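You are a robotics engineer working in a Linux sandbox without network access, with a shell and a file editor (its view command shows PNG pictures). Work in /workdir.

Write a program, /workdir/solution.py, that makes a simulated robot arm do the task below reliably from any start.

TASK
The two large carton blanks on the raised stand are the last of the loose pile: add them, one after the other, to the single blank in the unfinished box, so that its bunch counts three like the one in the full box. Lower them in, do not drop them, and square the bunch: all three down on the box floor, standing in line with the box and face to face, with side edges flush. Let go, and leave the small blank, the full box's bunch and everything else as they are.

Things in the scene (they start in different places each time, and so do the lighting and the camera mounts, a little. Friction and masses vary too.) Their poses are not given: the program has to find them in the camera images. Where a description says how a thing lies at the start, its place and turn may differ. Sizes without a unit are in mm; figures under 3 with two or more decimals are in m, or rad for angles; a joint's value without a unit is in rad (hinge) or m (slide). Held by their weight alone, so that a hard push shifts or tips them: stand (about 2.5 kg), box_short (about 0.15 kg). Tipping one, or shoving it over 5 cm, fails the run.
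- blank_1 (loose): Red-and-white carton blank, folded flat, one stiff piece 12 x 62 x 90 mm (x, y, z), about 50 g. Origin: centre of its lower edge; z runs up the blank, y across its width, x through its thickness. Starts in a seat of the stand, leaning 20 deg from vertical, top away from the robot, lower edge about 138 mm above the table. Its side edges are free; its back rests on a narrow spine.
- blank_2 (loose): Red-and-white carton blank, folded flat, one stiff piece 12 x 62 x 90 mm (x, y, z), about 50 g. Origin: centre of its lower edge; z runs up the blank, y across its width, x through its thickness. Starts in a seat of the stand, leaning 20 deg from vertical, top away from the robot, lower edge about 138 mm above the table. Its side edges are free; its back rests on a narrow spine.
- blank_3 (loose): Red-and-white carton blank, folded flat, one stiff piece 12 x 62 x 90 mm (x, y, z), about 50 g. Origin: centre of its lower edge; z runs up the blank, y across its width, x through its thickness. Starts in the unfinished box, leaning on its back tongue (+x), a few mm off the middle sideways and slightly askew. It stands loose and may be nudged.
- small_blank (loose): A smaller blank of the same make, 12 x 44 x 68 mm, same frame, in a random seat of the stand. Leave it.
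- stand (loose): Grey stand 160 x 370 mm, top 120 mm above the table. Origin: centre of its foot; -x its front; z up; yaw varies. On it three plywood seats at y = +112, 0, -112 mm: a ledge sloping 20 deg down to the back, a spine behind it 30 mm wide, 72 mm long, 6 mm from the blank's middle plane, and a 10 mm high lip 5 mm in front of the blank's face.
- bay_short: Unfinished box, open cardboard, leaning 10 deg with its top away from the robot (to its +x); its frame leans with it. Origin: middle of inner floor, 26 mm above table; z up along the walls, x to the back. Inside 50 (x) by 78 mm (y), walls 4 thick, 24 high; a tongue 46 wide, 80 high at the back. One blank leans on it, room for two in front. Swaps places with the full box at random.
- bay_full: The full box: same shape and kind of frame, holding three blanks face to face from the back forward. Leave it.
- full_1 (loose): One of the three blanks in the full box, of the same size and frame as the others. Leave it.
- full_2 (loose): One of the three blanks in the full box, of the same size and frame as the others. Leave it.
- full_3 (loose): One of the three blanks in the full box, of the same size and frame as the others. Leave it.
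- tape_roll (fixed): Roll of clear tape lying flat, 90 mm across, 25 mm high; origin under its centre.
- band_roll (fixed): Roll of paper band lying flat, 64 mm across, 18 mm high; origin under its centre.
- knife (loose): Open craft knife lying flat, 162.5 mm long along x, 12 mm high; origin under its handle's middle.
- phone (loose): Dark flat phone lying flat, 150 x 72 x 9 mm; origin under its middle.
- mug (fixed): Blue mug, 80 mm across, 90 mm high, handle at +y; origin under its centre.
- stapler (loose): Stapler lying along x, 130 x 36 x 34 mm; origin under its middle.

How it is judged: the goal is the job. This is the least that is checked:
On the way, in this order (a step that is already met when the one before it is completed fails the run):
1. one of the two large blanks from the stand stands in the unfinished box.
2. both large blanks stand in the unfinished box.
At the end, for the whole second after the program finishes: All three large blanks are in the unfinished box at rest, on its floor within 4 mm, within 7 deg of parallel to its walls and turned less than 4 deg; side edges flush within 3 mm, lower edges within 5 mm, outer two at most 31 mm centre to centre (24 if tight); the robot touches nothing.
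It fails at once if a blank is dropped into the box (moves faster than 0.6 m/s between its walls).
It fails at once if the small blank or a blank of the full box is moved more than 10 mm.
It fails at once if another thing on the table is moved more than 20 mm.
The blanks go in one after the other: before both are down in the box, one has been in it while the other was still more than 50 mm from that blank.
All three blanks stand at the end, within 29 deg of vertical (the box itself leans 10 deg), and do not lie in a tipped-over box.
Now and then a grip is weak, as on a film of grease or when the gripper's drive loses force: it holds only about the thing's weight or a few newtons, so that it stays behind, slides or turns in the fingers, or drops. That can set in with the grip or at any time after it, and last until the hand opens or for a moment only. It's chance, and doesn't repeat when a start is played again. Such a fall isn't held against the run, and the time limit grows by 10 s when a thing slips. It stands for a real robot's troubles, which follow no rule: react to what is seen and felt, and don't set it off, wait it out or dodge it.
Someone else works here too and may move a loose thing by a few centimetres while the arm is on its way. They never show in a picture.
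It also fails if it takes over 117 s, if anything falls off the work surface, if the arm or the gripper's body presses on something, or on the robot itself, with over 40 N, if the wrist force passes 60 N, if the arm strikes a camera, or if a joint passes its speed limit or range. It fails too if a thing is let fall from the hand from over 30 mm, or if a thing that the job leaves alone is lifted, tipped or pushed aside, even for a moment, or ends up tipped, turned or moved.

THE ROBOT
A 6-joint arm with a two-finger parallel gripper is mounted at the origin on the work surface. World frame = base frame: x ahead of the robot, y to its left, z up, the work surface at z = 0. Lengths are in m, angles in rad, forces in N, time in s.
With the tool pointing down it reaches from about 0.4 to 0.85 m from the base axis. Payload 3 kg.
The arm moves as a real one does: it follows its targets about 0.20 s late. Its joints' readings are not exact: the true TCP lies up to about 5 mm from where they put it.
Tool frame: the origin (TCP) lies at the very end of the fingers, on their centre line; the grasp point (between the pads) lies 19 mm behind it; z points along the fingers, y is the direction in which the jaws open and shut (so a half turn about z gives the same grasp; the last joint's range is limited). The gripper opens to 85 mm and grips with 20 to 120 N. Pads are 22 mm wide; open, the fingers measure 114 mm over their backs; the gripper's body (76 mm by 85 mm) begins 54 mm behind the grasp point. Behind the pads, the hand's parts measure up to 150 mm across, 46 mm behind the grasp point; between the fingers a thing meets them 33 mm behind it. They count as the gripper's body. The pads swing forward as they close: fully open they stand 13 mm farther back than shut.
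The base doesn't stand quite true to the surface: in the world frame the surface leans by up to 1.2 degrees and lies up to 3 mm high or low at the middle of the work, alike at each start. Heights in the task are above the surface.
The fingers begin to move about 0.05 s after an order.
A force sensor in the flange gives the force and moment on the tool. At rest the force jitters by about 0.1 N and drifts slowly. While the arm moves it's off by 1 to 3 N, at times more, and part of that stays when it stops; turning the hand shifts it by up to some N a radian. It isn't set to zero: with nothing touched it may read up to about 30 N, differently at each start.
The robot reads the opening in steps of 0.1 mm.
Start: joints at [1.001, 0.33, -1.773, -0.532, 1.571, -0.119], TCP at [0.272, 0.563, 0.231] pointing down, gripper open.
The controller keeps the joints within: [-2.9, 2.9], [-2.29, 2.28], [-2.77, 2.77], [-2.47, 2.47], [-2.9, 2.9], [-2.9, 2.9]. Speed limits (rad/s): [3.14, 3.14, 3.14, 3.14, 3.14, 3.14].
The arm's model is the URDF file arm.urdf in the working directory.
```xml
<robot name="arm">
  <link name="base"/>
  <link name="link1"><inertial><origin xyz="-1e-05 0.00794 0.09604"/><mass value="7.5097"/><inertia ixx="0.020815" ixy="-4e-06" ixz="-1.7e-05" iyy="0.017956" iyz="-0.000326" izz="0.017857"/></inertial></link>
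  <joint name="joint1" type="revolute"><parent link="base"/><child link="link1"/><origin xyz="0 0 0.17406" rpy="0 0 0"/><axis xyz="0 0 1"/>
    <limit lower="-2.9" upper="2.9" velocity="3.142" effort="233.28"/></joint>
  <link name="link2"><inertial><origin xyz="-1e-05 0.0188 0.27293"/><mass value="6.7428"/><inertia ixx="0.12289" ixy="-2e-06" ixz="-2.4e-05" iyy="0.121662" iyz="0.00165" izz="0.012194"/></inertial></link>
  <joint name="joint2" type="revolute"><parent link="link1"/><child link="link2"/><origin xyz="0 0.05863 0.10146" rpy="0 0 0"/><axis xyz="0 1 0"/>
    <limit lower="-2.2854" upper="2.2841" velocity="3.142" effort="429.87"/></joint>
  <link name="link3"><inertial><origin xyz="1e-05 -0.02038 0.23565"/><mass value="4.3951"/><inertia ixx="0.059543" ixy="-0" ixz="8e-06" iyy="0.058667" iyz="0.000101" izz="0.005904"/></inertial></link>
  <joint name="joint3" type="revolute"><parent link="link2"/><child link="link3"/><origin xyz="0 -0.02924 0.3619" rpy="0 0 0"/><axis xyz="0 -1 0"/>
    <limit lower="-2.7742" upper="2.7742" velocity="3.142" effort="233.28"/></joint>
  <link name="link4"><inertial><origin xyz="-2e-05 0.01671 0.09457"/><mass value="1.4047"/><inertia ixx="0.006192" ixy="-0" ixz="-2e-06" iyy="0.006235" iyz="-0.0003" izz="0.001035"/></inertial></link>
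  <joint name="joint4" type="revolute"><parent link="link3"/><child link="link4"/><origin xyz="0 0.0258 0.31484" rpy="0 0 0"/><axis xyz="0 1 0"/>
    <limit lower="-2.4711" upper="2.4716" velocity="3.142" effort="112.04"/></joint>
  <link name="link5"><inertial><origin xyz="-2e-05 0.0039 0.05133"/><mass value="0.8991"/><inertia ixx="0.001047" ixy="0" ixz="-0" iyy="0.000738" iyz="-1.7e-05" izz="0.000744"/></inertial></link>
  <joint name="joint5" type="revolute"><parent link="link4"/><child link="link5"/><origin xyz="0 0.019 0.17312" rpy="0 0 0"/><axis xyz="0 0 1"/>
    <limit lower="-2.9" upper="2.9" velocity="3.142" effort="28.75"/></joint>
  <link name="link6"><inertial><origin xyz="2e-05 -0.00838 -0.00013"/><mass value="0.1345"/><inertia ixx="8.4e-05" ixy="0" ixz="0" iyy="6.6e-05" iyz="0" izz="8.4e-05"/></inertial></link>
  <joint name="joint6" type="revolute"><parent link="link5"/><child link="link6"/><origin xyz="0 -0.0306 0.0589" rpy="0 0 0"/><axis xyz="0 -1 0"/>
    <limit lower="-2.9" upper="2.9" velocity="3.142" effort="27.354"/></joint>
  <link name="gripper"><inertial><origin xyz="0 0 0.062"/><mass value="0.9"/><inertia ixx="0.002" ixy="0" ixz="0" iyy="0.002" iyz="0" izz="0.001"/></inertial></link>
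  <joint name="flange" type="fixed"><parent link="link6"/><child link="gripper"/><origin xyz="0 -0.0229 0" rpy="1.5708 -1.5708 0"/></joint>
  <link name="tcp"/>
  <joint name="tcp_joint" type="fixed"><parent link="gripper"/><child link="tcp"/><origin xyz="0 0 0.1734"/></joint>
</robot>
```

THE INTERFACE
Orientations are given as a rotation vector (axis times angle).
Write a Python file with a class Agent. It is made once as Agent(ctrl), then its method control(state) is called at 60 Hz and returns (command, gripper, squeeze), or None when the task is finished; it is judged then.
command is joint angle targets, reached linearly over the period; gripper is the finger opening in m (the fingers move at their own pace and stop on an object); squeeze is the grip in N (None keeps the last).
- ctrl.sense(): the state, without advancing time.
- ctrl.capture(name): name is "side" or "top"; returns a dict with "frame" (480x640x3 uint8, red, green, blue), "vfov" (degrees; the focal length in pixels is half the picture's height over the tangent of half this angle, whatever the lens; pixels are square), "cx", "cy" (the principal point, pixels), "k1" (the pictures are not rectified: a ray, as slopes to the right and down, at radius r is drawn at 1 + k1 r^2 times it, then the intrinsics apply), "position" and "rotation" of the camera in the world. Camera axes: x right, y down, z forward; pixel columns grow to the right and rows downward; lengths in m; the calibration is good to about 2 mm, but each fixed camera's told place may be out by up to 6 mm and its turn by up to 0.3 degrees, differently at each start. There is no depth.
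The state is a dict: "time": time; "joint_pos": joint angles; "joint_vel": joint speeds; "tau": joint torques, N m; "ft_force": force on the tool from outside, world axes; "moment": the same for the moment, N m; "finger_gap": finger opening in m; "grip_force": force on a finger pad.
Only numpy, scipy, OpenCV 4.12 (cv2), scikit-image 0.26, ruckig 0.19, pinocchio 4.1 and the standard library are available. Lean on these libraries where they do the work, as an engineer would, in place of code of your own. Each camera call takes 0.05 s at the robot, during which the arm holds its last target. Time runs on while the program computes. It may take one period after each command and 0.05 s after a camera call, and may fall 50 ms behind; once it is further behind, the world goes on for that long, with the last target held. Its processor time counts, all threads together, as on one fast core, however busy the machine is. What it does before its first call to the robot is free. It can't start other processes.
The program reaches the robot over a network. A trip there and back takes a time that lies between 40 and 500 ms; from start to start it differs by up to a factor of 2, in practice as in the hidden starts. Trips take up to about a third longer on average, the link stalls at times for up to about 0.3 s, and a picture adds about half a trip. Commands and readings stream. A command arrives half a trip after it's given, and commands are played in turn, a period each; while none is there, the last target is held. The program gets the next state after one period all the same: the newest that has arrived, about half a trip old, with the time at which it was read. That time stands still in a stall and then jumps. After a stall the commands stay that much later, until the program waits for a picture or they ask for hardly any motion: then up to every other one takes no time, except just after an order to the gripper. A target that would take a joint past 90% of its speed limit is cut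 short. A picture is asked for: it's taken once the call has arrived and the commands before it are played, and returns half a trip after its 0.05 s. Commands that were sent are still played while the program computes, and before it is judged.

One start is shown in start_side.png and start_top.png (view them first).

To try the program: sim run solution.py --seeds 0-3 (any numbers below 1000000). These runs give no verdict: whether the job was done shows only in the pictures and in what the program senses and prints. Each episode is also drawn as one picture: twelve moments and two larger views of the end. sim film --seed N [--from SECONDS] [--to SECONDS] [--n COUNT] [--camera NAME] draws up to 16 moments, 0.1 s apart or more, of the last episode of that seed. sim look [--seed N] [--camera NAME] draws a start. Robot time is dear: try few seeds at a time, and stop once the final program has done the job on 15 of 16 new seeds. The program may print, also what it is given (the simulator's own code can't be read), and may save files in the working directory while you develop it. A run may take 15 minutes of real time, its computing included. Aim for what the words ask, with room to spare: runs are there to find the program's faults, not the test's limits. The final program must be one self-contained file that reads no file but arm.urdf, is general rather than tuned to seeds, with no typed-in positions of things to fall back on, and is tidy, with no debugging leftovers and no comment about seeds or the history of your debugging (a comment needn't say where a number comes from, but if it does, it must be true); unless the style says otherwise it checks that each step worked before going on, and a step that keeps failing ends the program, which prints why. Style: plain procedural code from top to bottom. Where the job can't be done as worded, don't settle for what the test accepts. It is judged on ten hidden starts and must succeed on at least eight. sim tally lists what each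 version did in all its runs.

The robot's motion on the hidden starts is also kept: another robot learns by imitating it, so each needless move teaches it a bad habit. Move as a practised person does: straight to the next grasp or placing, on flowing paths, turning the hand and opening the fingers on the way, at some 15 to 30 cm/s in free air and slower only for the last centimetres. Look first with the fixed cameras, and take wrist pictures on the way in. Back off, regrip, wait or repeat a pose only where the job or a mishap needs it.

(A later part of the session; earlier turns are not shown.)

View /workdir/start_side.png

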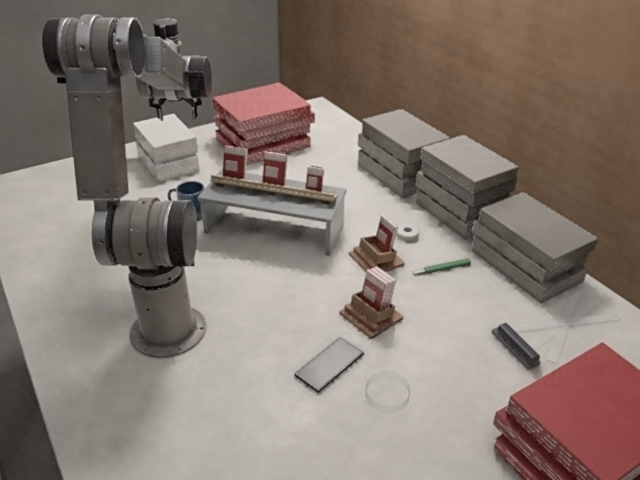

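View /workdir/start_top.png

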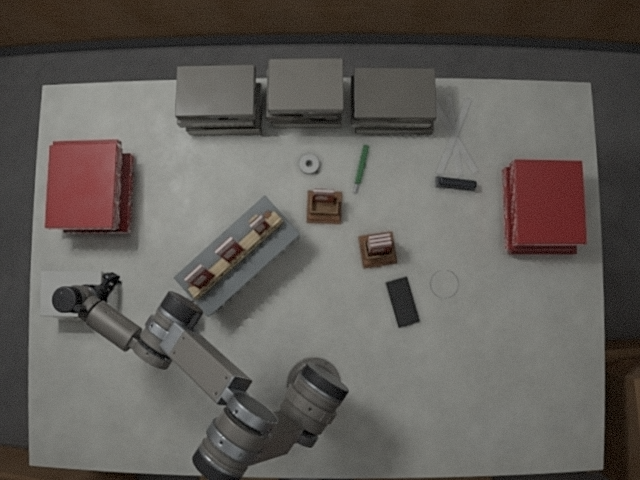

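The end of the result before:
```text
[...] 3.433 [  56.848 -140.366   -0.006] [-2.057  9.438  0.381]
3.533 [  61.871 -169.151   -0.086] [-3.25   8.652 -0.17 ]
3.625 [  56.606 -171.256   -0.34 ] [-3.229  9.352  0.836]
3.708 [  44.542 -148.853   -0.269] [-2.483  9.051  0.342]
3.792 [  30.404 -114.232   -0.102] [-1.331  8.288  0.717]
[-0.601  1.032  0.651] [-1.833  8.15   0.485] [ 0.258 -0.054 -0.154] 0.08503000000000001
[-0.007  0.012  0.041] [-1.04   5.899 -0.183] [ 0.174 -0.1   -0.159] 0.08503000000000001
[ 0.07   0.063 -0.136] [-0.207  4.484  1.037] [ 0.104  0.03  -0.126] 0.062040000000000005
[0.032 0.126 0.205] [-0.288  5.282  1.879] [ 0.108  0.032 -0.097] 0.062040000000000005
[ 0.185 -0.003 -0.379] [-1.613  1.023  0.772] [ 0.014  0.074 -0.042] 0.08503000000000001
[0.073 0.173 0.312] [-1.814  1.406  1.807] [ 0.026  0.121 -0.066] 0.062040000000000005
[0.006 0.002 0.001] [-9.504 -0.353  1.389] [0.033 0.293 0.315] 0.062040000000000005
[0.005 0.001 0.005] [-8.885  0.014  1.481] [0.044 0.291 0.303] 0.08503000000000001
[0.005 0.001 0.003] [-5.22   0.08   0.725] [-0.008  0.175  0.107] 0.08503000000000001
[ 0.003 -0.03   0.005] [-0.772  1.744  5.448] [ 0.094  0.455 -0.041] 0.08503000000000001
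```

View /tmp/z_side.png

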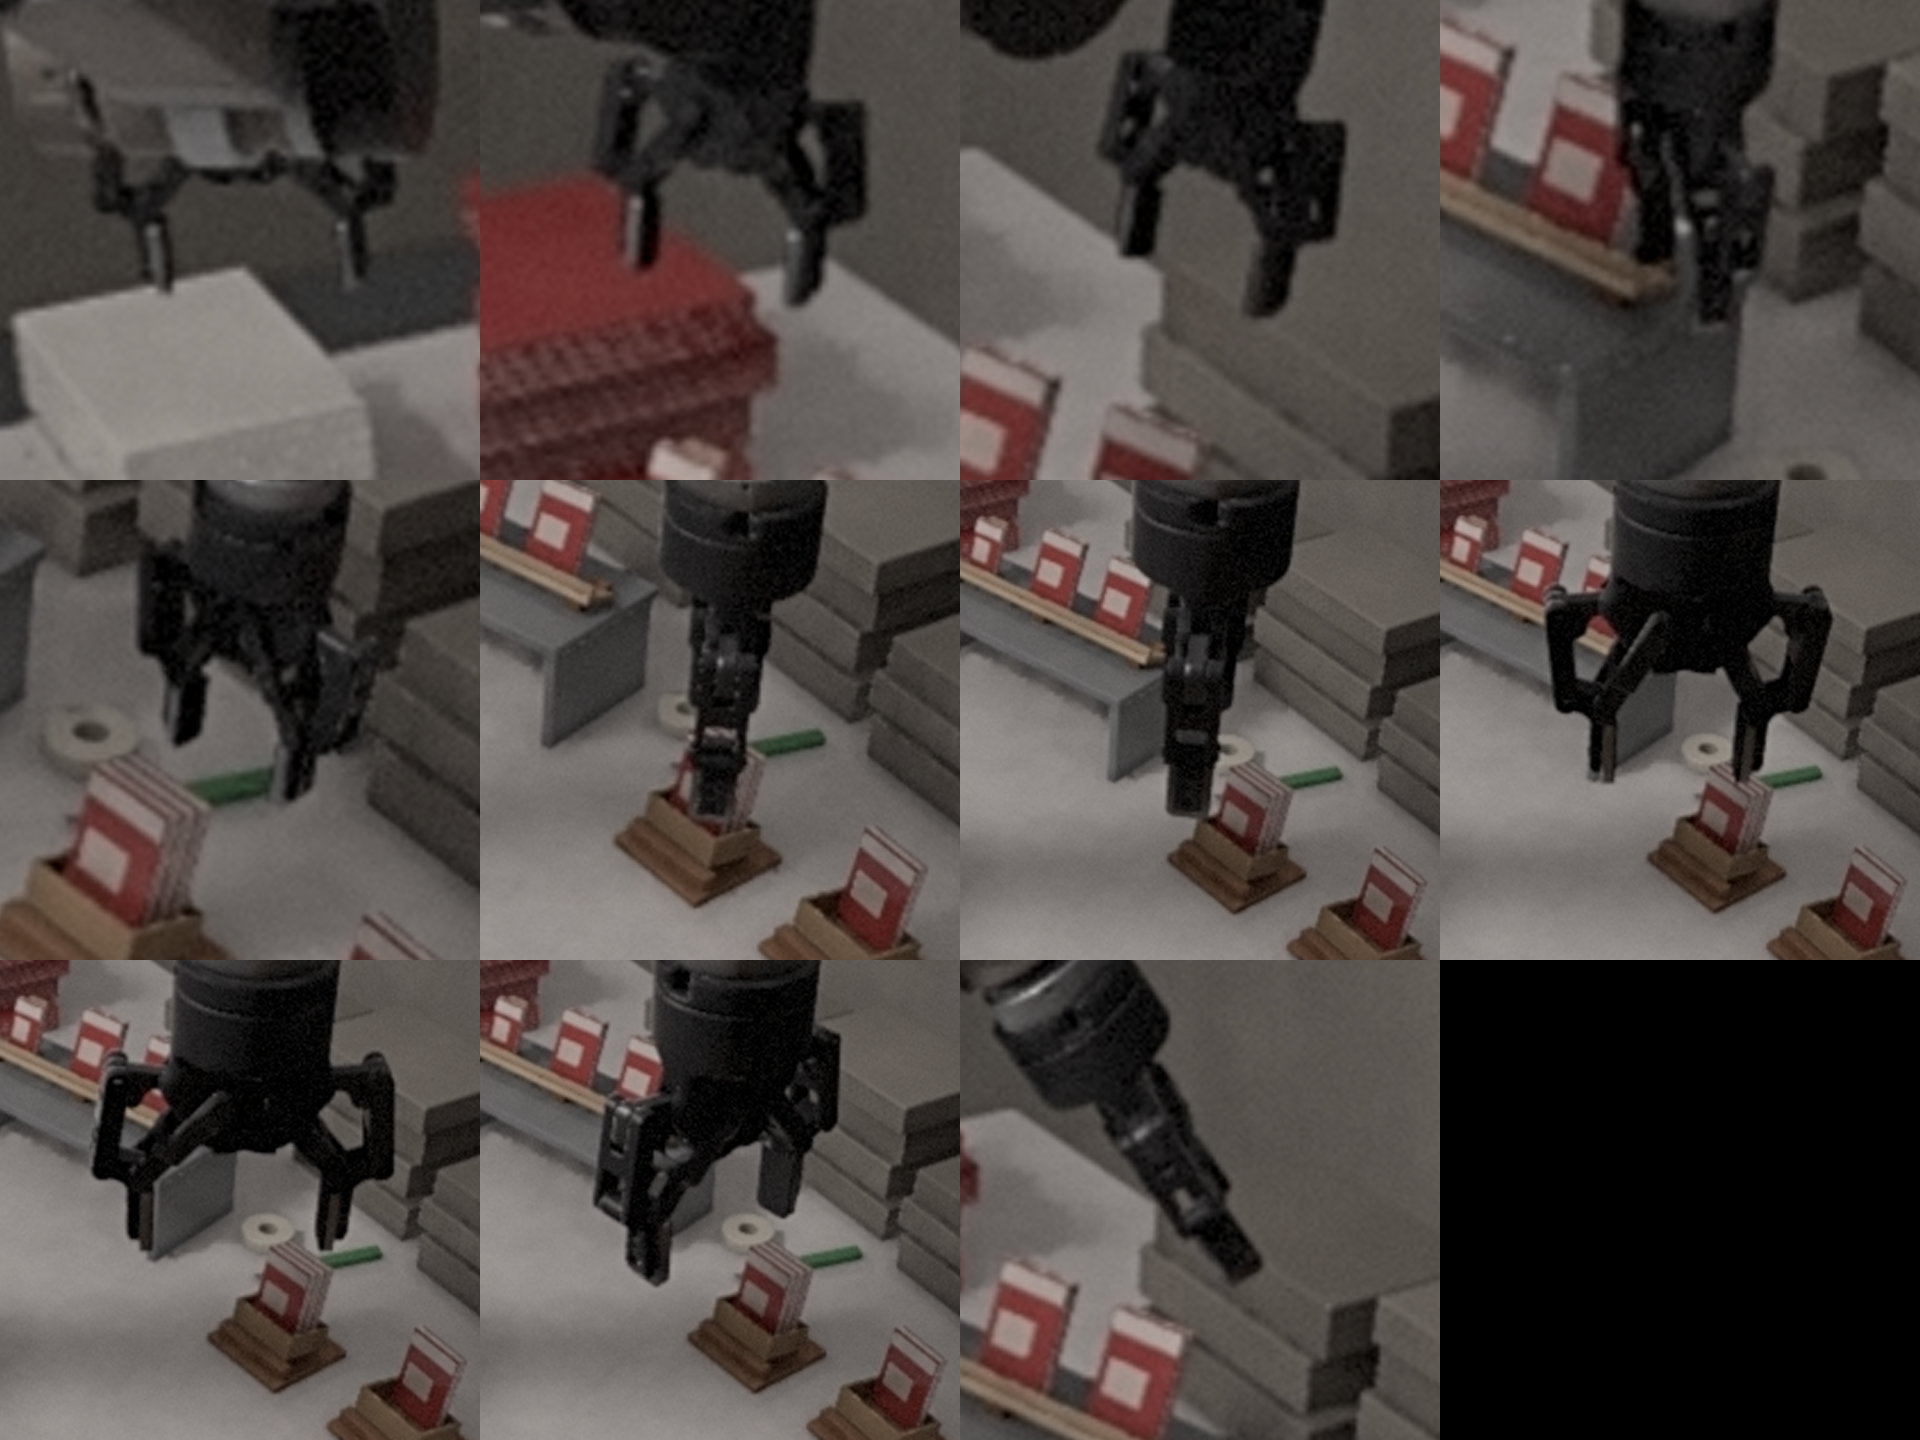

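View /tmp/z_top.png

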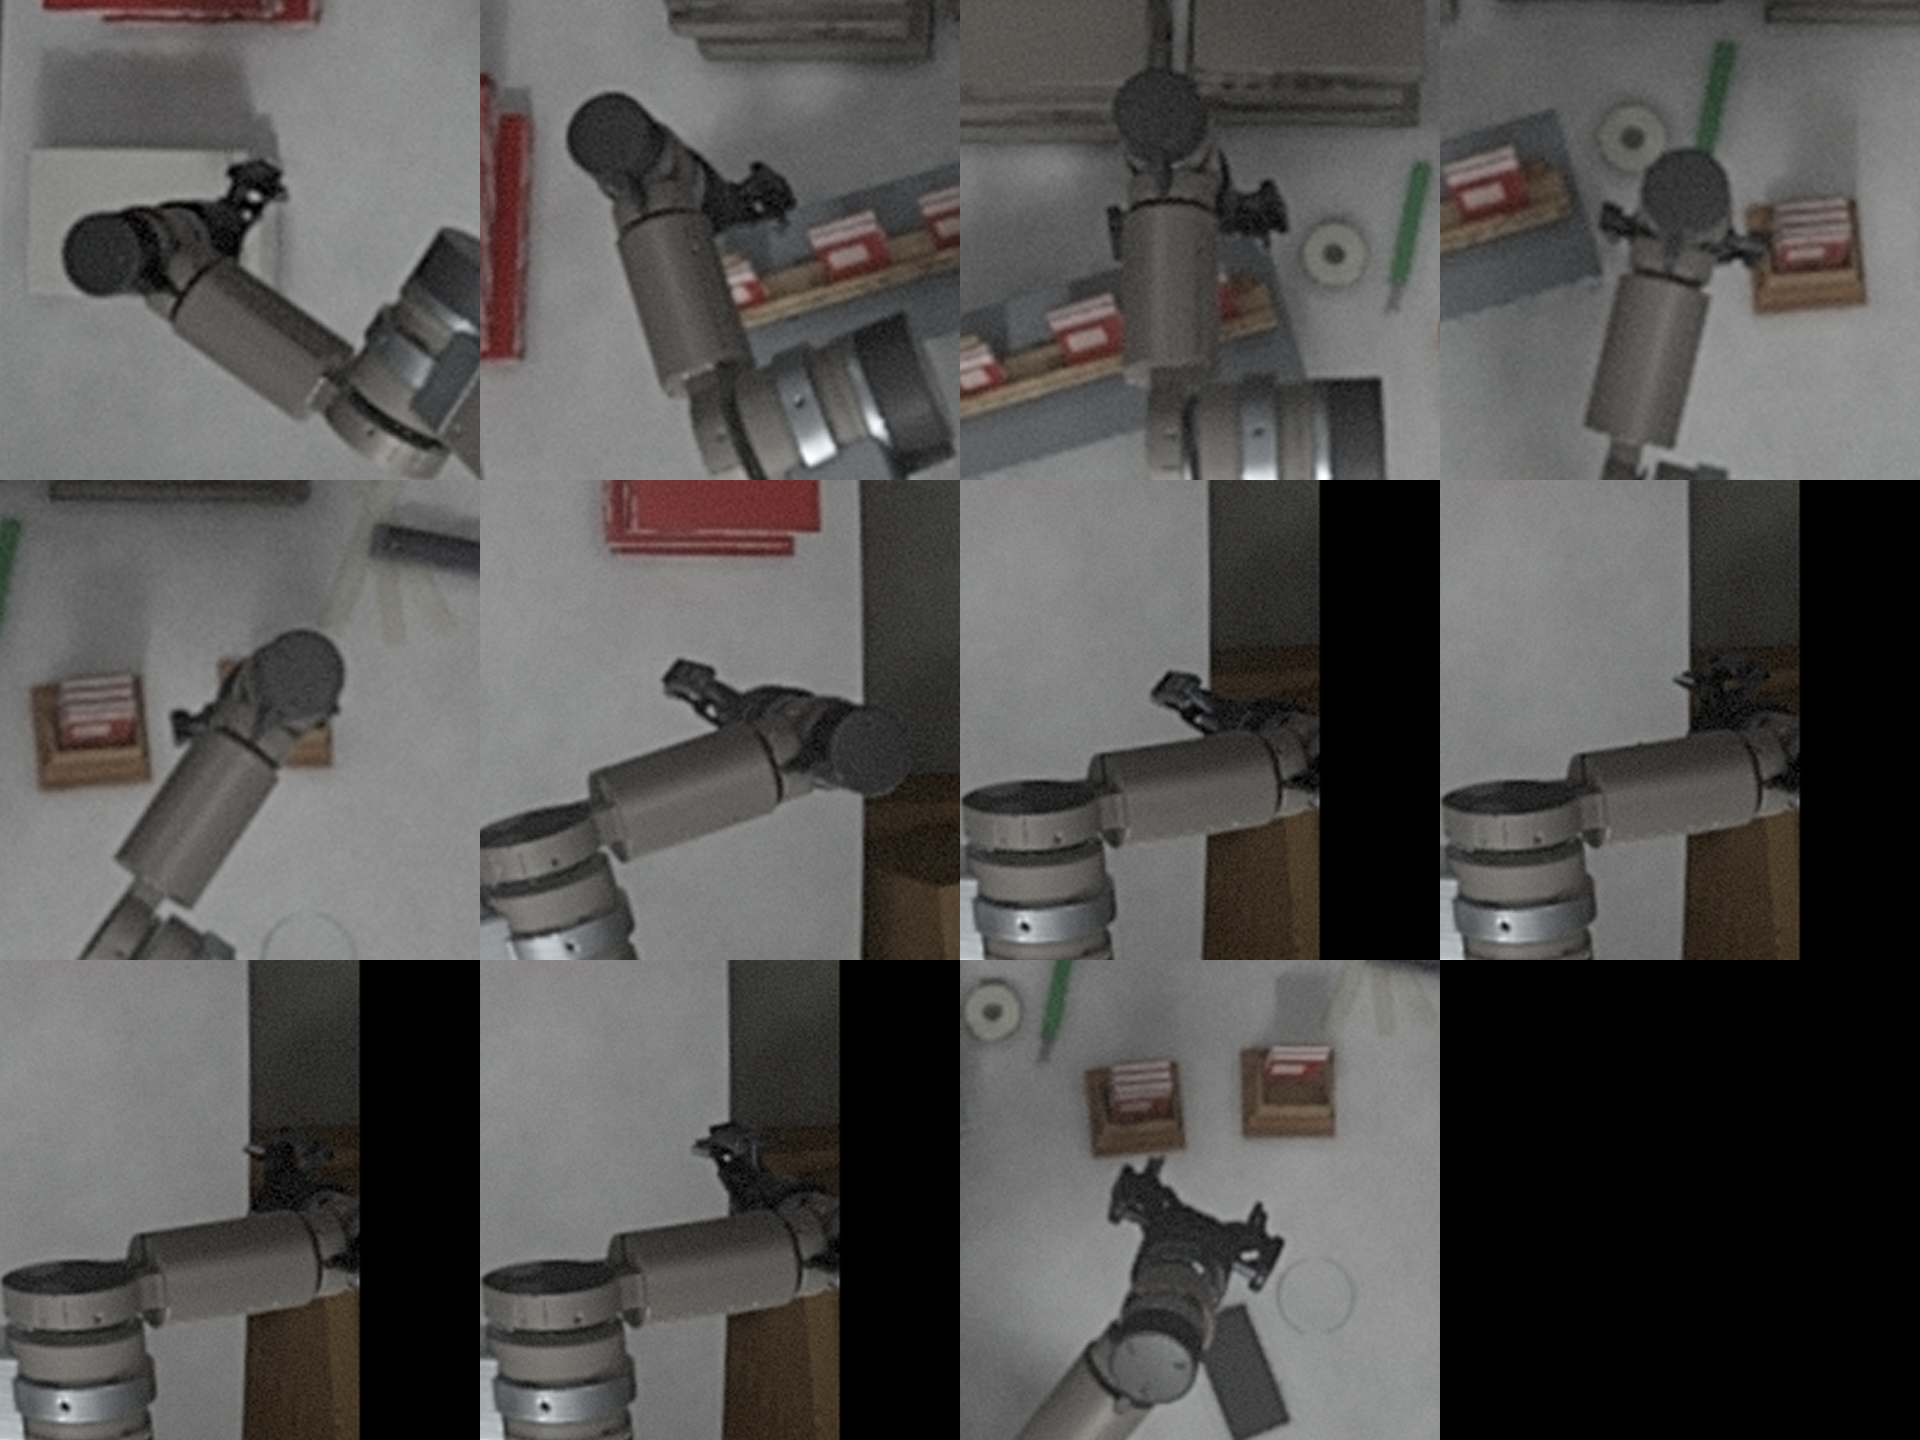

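```bash
mkdir -p /workdir/dev; cd /workdir; cat > dev/vis.py <<'E'
import cv2
import numpy as np
import pinocchio as pin
from scipy import sparse
from scipy.spatial.transform import Rotation
cv2.setNumThreads(1)
MM = 0.001
DEG = np.pi / 180
ARM = pin.buildModelFromUrdf("arm.urdf")
ARM_DATA = ARM.createData()

def pose(x=0.0, y=0.0, z=0.0, yaw=0.0, pitch=0.0, roll=0.0):
    T = np.eye(4)
    T[:3, :3] = pin.rpy.rpyToMatrix(roll, pitch, yaw)
    T[:3, 3] = x, y, z
    return T
def inv(T): return np.linalg.inv(T)
def apply(T, p): return np.asarray(p) @ T[:3, :3].T + T[:3, 3]
def link_pose(q, link="tcp"):
    pin.framesForwardKinematics(ARM, ARM_DATA, q)
    return ARM_DATA.oMf[ARM.getFrameId(link)].homogeneous.copy()

def prism(material, outline, lo, hi, axis, T=np.eye(4)):
    outline = np.asarray(outline, float)
    ends = [apply(T, np.insert(outline, axis, h, axis=1) * MM) for h in (lo, hi)]
    centre = np.mean(ends, axis=(0, 1))
    n = len(outline)
    polygons = ends + [np.array([ends[0][i - 1], ends[0][i], ends[1][i], ends[1][i - 1]]) for i in range(n)]
    faces = []
    for p in polygons:
        normal = np.cross(p[1] - p[0], p[2] - p[1])
        normal /= np.linalg.norm(normal)
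        if normal @ (p[0] - centre) < 0:
            p, normal = p[::-1], -normal
        faces.append((material, p, normal))
    return faces
def block(material, x, y, z, T=np.eye(4)):
    return prism(material, [(x[0], y[0]), (x[1], y[0]), (x[1], y[1]), (x[0], y[1])], *z, 2, T)
def drum(material, radius, lo, hi, axis, centre=(0,0), T=np.eye(4)):
    a = np.arange(14) * 2 * np.pi / 14
    return prism(material, centre+ radius*1.017 * np.c_[np.cos(a), np.sin(a)], lo, hi, axis, T)
def bar(material, a, b, thick, wide, T, over=0):
    d=(b-a)/np.linalg.norm(b-a); n = np.array([-d[1], d[0]]) * thick / 2
    a=a-d*over; b=b+d*over
    return prism(material, [a + n, b + n, b - n, a - n], -wide / 2, wide / 2, 0, T)

G=dict(skin=1.5,band=.78,ly0=-.2,ly1=.38,lz0=.32,lz1=.62,
 px0=-50,px1=50,py=55,pz=6,bx0=-41,bx1=-29,by=50,bz=20,rx0=-25,rx1=22,ry=38,floor=4,
 sx=0,sz=138,lgx0=-15,lgx1=15,lgy=168,lgt=6,lipt=4,topt=10,legt=12,legx=75,legy=180,spt=6,spy=15,
 gr=37.5,gz=58,g2x=30,g2y=40,g2z=70,g3x=19,g3y=30,g3z=86,drt=12,drw=24,cpt=11,cpw=34,cpo=5,cps=0,spw=36,sgt=11,fot=13,fow=26,fy=14,fx=8,ftip=36,padt=7,
 c5r=30,c5a=40,c5b=10,c5c=-22,n5r=33,n5z=25,t4r=36,t4a=65,t4b=172,t4y=19)
SEAT=lambda: pose(G['sx']*MM,0,G['sz']*MM,pitch=20*DEG)
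BAY=pose(0,0,.026,pitch=10*DEG)
def blank_mesh(w=62,h=90,T=np.eye(4)):
    g=G; s=6-g['skin']; y=(-w/2,w/2)
    m=block('white',(-s,s),y,(0,h),T)+block('red',(-6,-s),y,(0,h),T)+block('red',(s,6),y,(0,h),T)
    m+=block('white',(-6.2,-6),y,(g['band']*h,h),T)[-4:][:1]
    m+=block('white',(-6.2,-6),(g['ly0']*w,g['ly1']*w),(g['lz0']*h,g['lz1']*h),T)[-4:][:1]
    return m
def box_mesh():
    g=G; f=-g['floor']
    m=block('wood',(g['px0'],g['px1']),(-g['py'],g['py']),(0,g['pz']))
    m+=block('wood',(g['bx0'],g['bx1']),(-g['by'],g['by']),(g['pz'],g['bz']))
    m+=block('wood',(g['rx0'],g['rx1']),(-g['ry'],g['ry']),(g['pz'],19))
    m+=block('card',(-25,25),(-39,39),(f,0),BAY)
    for x in ((-29,-25),(25,29)): m+=block('card',x,(-43,43),(f,24),BAY)
    for y in ((-43,-39),(39,43)): m+=block('card',(-25,25),y,(f,24),BAY)
    return m+block('card',(25,29),(-23,23),(24,80),BAY)
def stand_mesh():
    g=G; S=SEAT(); y=(-g['lgy'],g['lgy'])
    m=block('grey',(-80,80),(-185,185),(120-g['topt'],120))
    for s in (-1,1): m+=block('grey',(-g['legx'],g['legx']),(s*g['legy'],s*(g['legy']-g['legt'])),(0,120-g['topt']))
    m+=block('ply',(g['lgx0'],g['lgx1']),y,(-g['lgt'],0),S)+block('ply',(-11-g['lipt'],-11),y,(0,10),S)
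    for c in (-112,0,112): m+=block('ply',(6,6+g['spt']),(c-15,c+15),(0,72),S)
    return m
def hand_mesh(gap):
    g=G; T=pose(z=-.1734)
    m=drum('black',g['gr'],0,g['gz'],2,T=T)+block('black',(-g['g2x'],g['g2x']),(-g['g2y'],g['g2y']),(g['gz'],g['g2z']),T)+block('black',(-g['g3x'],g['g3x']),(-g['g3y'],g['g3y']),(g['g2z'],g['g3z']),T)
    half=gap/MM/2
    swing=np.arcsin((half-5.7)/57.5); turn=.699-swing-.129
    A=np.array([30.6,65.7]); B=A+31.8*np.array([np.cos(turn),np.sin(turn)])
    C=np.array([13.2,71.7]); D=C+57.5*np.array([np.sin(swing),np.cos(swing)]); E=D+[18,-6.5]
    z=D[1]+7
    for side in (0,np.pi):
        S=T@pose(yaw=side); o=np.array([g['cps'],0])
        m+=bar('black',A,B,g['drt'],g['drw'],S)+bar('black',B+o,E+o,g['cpt'],g['cpw'],S,g['cpo'])+bar('black',C,D,g['sgt'],g['spw'],S,3)
        m+=bar('black',D+[0,2],E,g['fot'],g['fow'],S)
        m+=block('black',(-g['fx'],g['fx']),(half+g['padt'],half+g['fy']),(D[1],z+g['ftip']),S)
        m+=block('pad',(-11,11),(half,half+g['padt']),(z,z+37.5),S)
    return m
def wrist_mesh():
    g=G
    return drum('cap',g['c5r'],g['c5b'],g['c5a'],1,(0,58.9))+drum('metal',g['c5r'],g['c5c']-30,g['c5b'],1,(0,58.9))+drum('metal',g['n5r'],0,g['n5z'],2)
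def tube_mesh():
    g=G
    return drum('metal',g['t4r'],g['t4a'],g['t4b'],2,(0,g['t4y']))+block(None,(-62,62),(-15,55),(-62,60))
def fore_mesh(): return block(None,(-65,65),(-105,30),(-65,380))
def upper_mesh(): return block(None,(-80,80),(-40,110),(-80,430))

FREE=(30*MM,30*MM,.3*MM,.1*DEG,.1*DEG,15*DEG)
def add(scene,name,parent,T,mesh,sigma):
    b=scene['bodies']
    slot=b[name]['slot'] if name in b else slice(6*len(b),6*len(b)+6)
    b[name]=dict(parent=parent,pose=T,mesh=mesh,slot=slot)
    n=6*len(b); P=np.zeros((n,n)); k=len(scene['P']); P[:k,:k]=scene['P']
    P[slot]=0; P[:,slot]=0; P[slot,slot]=np.diag(np.square(sigma)); scene['P']=P
def world(scene,name):
    b=scene['bodies'][name]
    if b['parent'] is None: return b['pose']
    if b['parent']=='joints': return link_pose(scene['q']+scene['bodies']['joints']['pose'],name)@b['pose']
    return world(scene,b['parent'])@b['pose']
def twist_map(scene,name):
    b=scene['bodies'][name]
    A=np.zeros((6,len(scene['P'])))
    if b['parent']=='joints':
        j=scene['bodies']['joints']
        A[:,j['slot']]=pin.computeFrameJacobian(ARM,ARM_DATA,scene['q']+j['pose'],ARM.getFrameId(name),pin.WORLD)
    elif b['parent']: A=twist_map(scene,b['parent'])
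    A[:,b['slot']]+=pin.SE3(world(scene,name)).action
    return A
def shift(scene,dx):
    for n,b in scene['bodies'].items():
        d=dx[b['slot']]
        b['pose']=b['pose']+d if n=='joints' else b['pose']@pin.exp6(d).homogeneous
MIX=np.array([[.3,.59,.11],[1,-1,0],[.5,.5,-1]],np.float32)
def view_of(name,shot):
    f=240/np.tan(shot['vfov']*DEG/2)
    K=np.array([[f,0,shot['cx']],[0,f,shot['cy']],[0,0,1]])
    maps=cv2.initUndistortRectifyMap(K,np.array([shot['k1'],0,0,0]),None,K,(640,480),cv2.CV_32FC1)
    img=cv2.remap(shot['frame'].astype(np.float32),*maps,cv2.INTER_CUBIC)
    return dict(name=name,K=K,image=cv2.transform(img,MIX),rgb=img)
def project(scene,view,pts):
    p=apply(inv(world(scene,view['name'])),pts)@view['K'].T
    return p[...,:2]/p[...,2:]
def window(scene,view,names,margin):
    pts=np.vstack([apply(world(scene,n),np.vstack([f[1] for f in scene['bodies'][n]['mesh'] if f[0]])) for n in names])
    uv=project(scene,view,pts)
    lo=np.clip(np.floor(uv.min(0))-margin,0,(640,480)).astype(int); hi=np.clip(np.ceil(uv.max(0))+margin,0,(640,480)).astype(int)
    return (*lo,*hi)
def render(scene,view,roi,S,names=None):
    x0,y0,x1,y1=roi; w,h=(x1-x0)*S,(y1-y0)*S
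    K=np.array([[S,0,(.5-x0)*S-.5],[0,S,(.5-y0)*S-.5],[0,0,1]])@view['K']; Ki=inv(K)
    label=np.zeros((h,w),np.int16); near=np.zeros((h,w),np.float32); keys={None:0}
    cols=np.arange(w,dtype=np.float32); rows=np.arange(h,dtype=np.float32)[:,None]
    C=inv(world(scene,view['name']))
    for name in names or scene['bodies']:
        mesh=scene['bodies'][name]['mesh']
        if not mesh: continue
        T=C@world(scene,name); P=K@T[:3]
        pts=np.vstack([f[1] for f in mesh])@P[:,:3].T+P[:,3]; uv=pts[:,:2]/pts[:,2:]
        starts=np.cumsum([0]+[len(f[1]) for f in mesh])
        lo=np.maximum(np.ceil(np.minimum.reduceat(uv,starts[:-1])),0).astype(int)
        hi=np.minimum(np.floor(np.maximum.reduceat(uv,starts[:-1]))+1,(w,h)).astype(int)
        normals=np.array([f[2] for f in mesh])@T[:3,:3].T
        d=np.sum(normals*(pts[starts[:-1]]@Ki.T),1)
        for i in np.flatnonzero((d<-1e-4)&(hi>lo).all(1)):
            (u0,v0),(u1,v1)=lo[i],hi[i]; p=uv[starts[i]:starts[i+1]]
            e=np.concatenate([p[1:],p[:1]])-p; r=rows[v0:v1]; c=cols[u0:u1]
            cut=p[:,0]+(r-p[:,1])*(e[:,0]/(e[:,1]+1e-9))
            left=np.where(e[:,1]>=0,cut,-1).max(1,keepdims=True); right=np.where(e[:,1]<0,cut,w).min(1,keepdims=True)
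            a=(normals[i]@Ki/d[i]).astype(np.float32); z=a[0]*c+(a[1]*r+a[2])
            win=(c>=left)&(c<right)&(z>near[v0:v1,u0:u1])
            if win.any():
                np.copyto(near[v0:v1,u0:u1],z,where=win)
                label[v0:v1,u0:u1][win]=keys.setdefault((name,mesh[i][0],*np.round(normals[i],2)),len(keys))
    return label,near,list(keys),Ki
def blur(a,s):
    h,w=a.shape[:2]
    return cv2.GaussianBlur(a.reshape(h,w,-1),(0,0),s,borderType=cv2.BORDER_REPLICATE).reshape(a.shape)
def cover(label,n,S):
    h,w=label.shape[0]//S,label.shape[1]//S
    pix=(np.arange(h*S)//S*w)[:,None]+np.arange(w*S)//S
    return (np.bincount((pix*n+label).ravel(),minlength=h*w*n).reshape(h,w,n)/np.float32(S*S)).astype(np.float32)
PSF={'top':.9,'side':.7}; NOISE=14.; OUT=14.
def compare(scene,view,roi,names,soft,S=3,dbg=None):
    x0,y0,x1,y1=roi; obs=view['image'][y0:y1,x0:x1]; h,w=obs.shape[:2]
    label,near,keys,Ki=render(scene,view,roi,S)
    sharp=cover(label,len(keys),S)
    s=np.hypot(PSF[view['name']],soft)
    grow=lambda m,r: cv2.dilate(m.astype(np.uint8),cv2.getStructuringElement(cv2.MORPH_ELLIPSE,(2*r+1,)*2))>0
    empty=(~grow(sharp[...,0]<1,int(2+soft))).astype(np.float32)[...,None]
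    both=np.dstack([obs*empty,empty]); fill=blur(both,1.5+soft/2)+1e-3*blur(both,6)+1e-8*both.mean((0,1))+1e-12
    back=fill[...,:3]/fill[...,3:]
    use=grow(sharp[...,[k is not None and k[0] in names and k[1] is not None for k in keys]].sum(2)>0,int(2+soft))
    use&=~grow(sharp[...,[k is not None and k[1] is None for k in keys]].sum(2)>0,1)
    if use.sum()<30: return None
    if soft: obs=blur(obs,soft)
    A=blur(sharp,s)[use][:,1:]; y=(obs-blur(back*sharp[...,:1],s))[use]
    mats=np.array([str(k[1]) for k in keys[1:]]); same=(mats[:,None]==mats).astype(float)
    ridge=.3*(np.eye(len(mats))-same/same.sum(1))+1e-4*np.eye(len(mats))
    wt=np.ones((len(A),1),np.float32)
    for _ in range(3):
        Aw=A*wt; N=np.linalg.inv(Aw.T@A+ridge); col=(N@(Aw.T@y)).astype(np.float32); r=y-A@col
        wt_last=wt; wt=1/(1+np.sum(r*r,1,keepdims=True)/np.float32(OUT**2))
    wt=wt_last
    col=np.vstack([np.zeros((1,3),np.float32),col])
    owners=sorted({k[0] for k in keys[1:]}); own=np.array([0]+[owners.index(k[0]) for k in keys[1:]])
    C=world(scene,view['name']); toC=pin.SE3(inv(C)).action; cam=twist_map(scene,view['name'])
    chain=np.vstack([toC@(twist_map(scene,n)-cam) for n in owners])
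    f=view['K'][0,0]; nb=6*len(owners); J=np.zeros(h*w*3*nb)
    for ax,(dv,du) in enumerate(((0,1),(1,0))):
        v,u=np.nonzero(label[:h*S-dv,:w*S-du]!=label[dv:,du:])
        la,lb=label[v,u],label[v+dv,u+du]; za,zb=near[v,u],near[v+dv,u+du]
        bg=back[v//S,u//S]
        step=np.where(la[:,None]>0,col[la],bg)-np.where(lb[:,None]>0,col[lb],bg)
        ray=np.c_[u+du/2,v+dv/2,np.ones(len(u))]@Ki.T; z=np.maximum(za,zb)[:,None]
        g=np.zeros_like(ray); g[:,ax]=f; g[:,2]=-f*ray[:,ax]
        flow=np.c_[g*z,np.cross(ray,g)]/S
        val=(step[:,:,None]*flow[:,None,:]).ravel()/2
        off=(own[np.where(za>zb,la,lb)]*6)[:,None,None]+np.arange(3)[:,None]*nb+np.arange(6)
        for pv,pu in ((v,u),(v+dv,u+du)):
            np.add.at(J,(((pv//S*w+pu//S)*3*nb)[:,None,None]+off).ravel(),val)
    J=blur(J.reshape(h,w,3*nb).astype(np.float32),s)[use]
    proj=lambda J:(J-A@(N.astype(np.float32)@(Aw.T@J)))
    sw=np.sqrt(wt)/np.float32(NOISE*(1+soft))
    Jp=(proj(J)*sw).reshape(-1,nb).astype(float); Jw=(J*sw).reshape(-1,nb).astype(float); rw=(r*sw).ravel()
    H=Jw.T@Jp; H=(H+H.T)/2; g=Jw.T@rw
    if dbg is not None:
        model=blur(sharp@col+back*sharp[...,:1],s)
        dbg.append(dict(view=view,roi=roi,obs=obs,model=model,use=use,col=col,keys=keys,back=back,s=s,sw=sw,proj=proj,Jw=Jw,Jp=Jp,rw=rw,chain=chain,r=r,label=label))
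    return chain.T@H@chain,chain.T@g,float(np.mean(np.log1p(np.sum(r*r,1)/OUT**2)))
def refine(scene,jobs,softs,dbg=None):
    prior=inv(scene['P']); x=np.zeros(len(prior))
    for i,soft in enumerate(softs):
        H=prior.copy(); g=-prior@x; costs=[]
        for view,names in jobs:
            roi=window(scene,view,names,int(6+2*soft))
            if min(roi[2]-roi[0],roi[3]-roi[1])<8: continue
            o=compare(scene,view,roi,names,soft,2 if soft else 3,dbg if i==len(softs)-1 else None)
            if o: H+=o[0]; g+=o[1]; costs.append(o[2])
        dx=np.linalg.solve(H,g); x+=dx; shift(scene,dx)
    scene['P']=inv(H); scene['x']=x; scene['prior']=prior
    return costs
def new_scene(shots,state):
    scene=dict(bodies={},P=np.zeros((0,0)),q=state['joint_pos'])
    add(scene,'joints',None,np.zeros(6),[],[.0025]*6)
    for n,s in shots.items():
        T=np.eye(4); T[:3,:3]=pin.exp3(s['rotation']); T[:3,3]=s['position']
        add(scene,n,None,T,[],[3.5*MM]*3+[.17*DEG]*3)
    add(scene,'surface',None,pose(.55),[],[1e-5,1e-5,2*MM,.7*DEG,.7*DEG,1e-5])
    for n,m in (('link2',upper_mesh()),('link3',fore_mesh()),('link4',tube_mesh()),('link5',wrist_mesh()),('tcp',hand_mesh(state['finger_gap']))):
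        add(scene,n,'joints',np.eye(4),m,[.4*MM]*3+[.1*DEG]*3)
    return scene
def backproject(scene,view,uv,height):
    T=inv(world(scene,'surface'))@world(scene,view['name'])
    ray=np.c_[uv,np.ones(len(uv))]@inv(view['K']).T@T[:3,:3].T
    return T[:2,3]+ray[:,:2]*((height-T[2,3])/ray[:,2:])
def sheet(dbg,path,size=380,per=5):
    tiles=[]
    for d in dbg:
        k=size/max(d['obs'].shape[:2]); col=[]
        res=(d['obs']-d['model'])*d['use'][...,None]
        for a in (cv2.transform(d['obs'],np.linalg.inv(MIX))*1.35,cv2.transform(d['model'],np.linalg.inv(MIX))*1.35,128+3*cv2.transform(res.astype(np.float32),np.linalg.inv(MIX))):
            col.append(cv2.warpAffine(np.clip(a[...,::-1],0,255).astype(np.uint8),np.array([[k,0,k/2],[0,k,k/2]]),(size,size),flags=cv2.INTER_CUBIC))
        tiles.append(np.vstack(col))
    while len(tiles)%per: tiles.append(tiles[0]*0)
    cv2.imwrite(path,np.vstack([np.hstack(tiles[i:i+per]) for i in range(0,len(tiles),per)]))
E
cat > dev/t1.py <<'E'
import sys,pickle,time; sys.path.insert(0,'dev')
from vis import *
import vis
np.set_printoptions(precision=2,suppress=True,linewidth=170)
Q0=np.array([1.00119,0.330387,-1.773277,-0.531672,1.5708,-0.119])
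def load(s):
    if s<6:
        d=pickle.load(open(f'data/s{s}.pkl','rb')); return dict(d[:2]),dict(joint_pos=Q0,finger_gap=.08536)
    o,_=pickle.load(open(['data/g_-0.2219.pkl','data/g_-0.2398.pkl'][s-6],'rb')); return {n:d for n,d,_ in o[:2]},o[0][2]
SM={0:-1,1:-1,2:1,3:1,4:0,5:-1,6:1,7:1}
SEATED=[.5*MM,5*MM,.3*MM,.2*DEG,.5*DEG,1*DEG]
def init(s):
    shots,st=load(s); sc=new_scene(shots,st); V={n:view_of(n,d) for n,d in shots.items()}
    im=blur(V['top']['image'],1); warm=(im[...,2]+im[...,1]*.5)/(im[...,0]+20)>.2
    n,lab,stats,cen=cv2.connectedComponentsWithStats(cv2.morphologyEx(warm.astype(np.uint8),cv2.MORPH_CLOSE,np.ones((5,5))))
    boxes=[]
    for i in range(1,n):
        if stats[i,4]<300: continue
        uv=np.argwhere(lab==i)[:,::-1]; p=backproject(sc,V['top'],uv,.02)
        c,(a,b),ang=cv2.minAreaRect(p.astype(np.float32))
        if abs(c[1])>.55 or abs(c[0])>.3: continue
        if max(a,b)>.25:
            p=backproject(sc,V['top'],uv,.15); d=np.linalg.svd(p-p.mean(0),full_matrices=False)[2][0]; d*=np.sign(d[1]); t=p@d
            c=p.mean(0)+d*((t.max()+t.min())/2-t.mean())
            add(sc,'stand','surface',pose(*c,yaw=np.arctan2(-d[0],d[1]))@pose(-.008),stand_mesh(),FREE)
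        else: boxes.append((np.mean(im[lab==i][:,0]>np.median(im[...,0][150:300,200:400])),c,(ang+45)%90-45))
    boxes.sort()
    for n,(_,c,ang) in zip(('box','full'),boxes): add(sc,n,'surface',pose(*c,yaw=ang*DEG),box_mesh(),FREE)
    add(sc,'b0','box',BAY@pose(.019),blank_mesh(),[1*MM,4*MM,.3*MM,.2*DEG,1*DEG,2*DEG])
    for i in range(3): add(sc,f'f{i}','full',BAY@pose(.019-.012*i),blank_mesh(),[1*MM,2*MM,.3*MM,.2*DEG,.5*DEG,1*DEG])
    k=1
    for seat in (1,0,-1):
        T=pose(y=.112*seat)@SEAT()
        if seat==SM[s]: add(sc,'small','stand',T,blank_mesh(44,68),SEATED)
        else: add(sc,f'b{k}','stand',T,blank_mesh(),SEATED); k+=1
    jobs=[(V[c],g) for c in ('side','top') for g in (['stand','b1','b2','small'],['box','b0'],['full','f0','f1','f2'])]+[(V['top'],['link4','link5','tcp'])]
    return sc,V,jobs
def desc(T): return np.r_[T[:3,3]*1000,pin.rpy.matrixToRpy(T[:3,:3])/DEG]
if __name__=='__main__':
  for s in map(int,sys.argv[1:]):
    sc,V,jobs=init(s); dbg=[]; t=time.process_time()
    print(s,np.array(refine(sc,jobs,[3,3,2,2,1,1,0,0,0],dbg)),time.process_time()-t)
    for n in ('surface','stand','box','full'): print(n,desc(sc['bodies'][n]['pose']))
    sheet(dbg,f'/tmp/fit{s}.png',300,7)
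E
export OPENBLAS_NUM_THREADS=1; python3 dev/t1.py 0 1 2 3 4 5 6 7
```

View /tmp/fit2.png

```text
0 [0.81 0.92 0.86 0.54 0.56 0.53 0.7 ] 0.9539668239999999
surface [549.96   0.03  -1.84   0.56   0.92   0.01]
stand [  9.44 360.06   0.04   0.07  -0.15  40.41]
box [ -84.35 -201.42    0.24   -0.09   -0.07    5.98]
full [-29.58 -18.76  -0.32  -0.04   0.14 -16.26]
1 [0.61 0.95 0.73 0.42 0.52 0.39 0.57] 0.850166674
surface [549.99   0.    -1.19   0.42   0.58   0.  ]
stand [-73.97 194.23  -0.46   0.18   0.06  16.13]
box [ -48.42 -347.35   -0.04    0.17   -0.      9.01]
full [  -8.65 -116.01    0.47   -0.06   -0.07   -6.62]
2 [0.79 0.67 0.55 0.59 0.35 0.54 0.57] 0.8500635550000002
surface [549.99   0.01  -1.5    0.32   0.25   0.  ]
stand [ 16.24 258.85   0.02   0.11  -0.08  17.55]
box [-155.89 -304.74   -0.07   -0.21    0.     -7.26]
full [ 23.33 -72.71   0.01   0.01   0.05 -26.23]
3 [0.86 0.84 0.56 0.63 0.49 0.4  0.57] 0.8139262059999997
surface [549.97   0.02  -4.41   0.35   0.53   0.  ]
stand [ 10.54 129.87  -0.05  -0.01  -0.14   4.25]
box [-128.39 -147.96    0.18   -0.01    0.03  -17.45]
full [  49.41 -349.51   -0.23   -0.08    0.06    6.98]
4 [0.62 0.4  0.55 0.58 0.38 0.31 0.55] 0.8105103840000005
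surface [549.96   0.04  -4.13   0.41   0.95   0.01]
stand [-59.74 278.5   -0.44   0.2   -0.12   4.37]
box [-65.43   2.07   0.39  -0.01   0.1    3.37]
full [  44.41 -315.     -0.06    0.01    0.02   10.78]
5 [1.19 1.08 0.88 0.51 0.62 0.51 0.68] 0.8820005489999998
surface [549.92  -0.03  -1.53  -1.     2.09  -0.02]
stand [-29.37 275.9   -1.9    0.55  -0.3   45.61]
box [-31.89 -10.5    2.64  -0.21  -0.04   5.92]
full [  63.31 -293.08   -0.76    0.28   -0.16  -16.77]
6 [0.44 0.81 0.65 0.34 0.47 0.36 0.56] 0.8254925249999996
surface [549.96   0.02  -4.94   0.17   0.64   0.  ]
stand [  5.6  213.36  -0.13   0.02  -0.08  16.51]
box [  13.27 -178.53    0.34   -0.1     0.05    5.55]
full [  33.94 -358.98   -0.32    0.01    0.03    1.01]
7 [0.66 0.51 0.37 0.65 0.52 0.36 0.56] 0.7629031890000002
surface [549.99   0.03  -0.33   0.7    0.22  -0.  ]
stand [ 67.76 312.24   0.25  -0.16  -0.03  -1.56]
box [-142.35  -90.16   -0.16   -0.1     0.03  -10.94]
full [  52.82 -180.69   -0.1     0.06    0.02   28.1 ]
```

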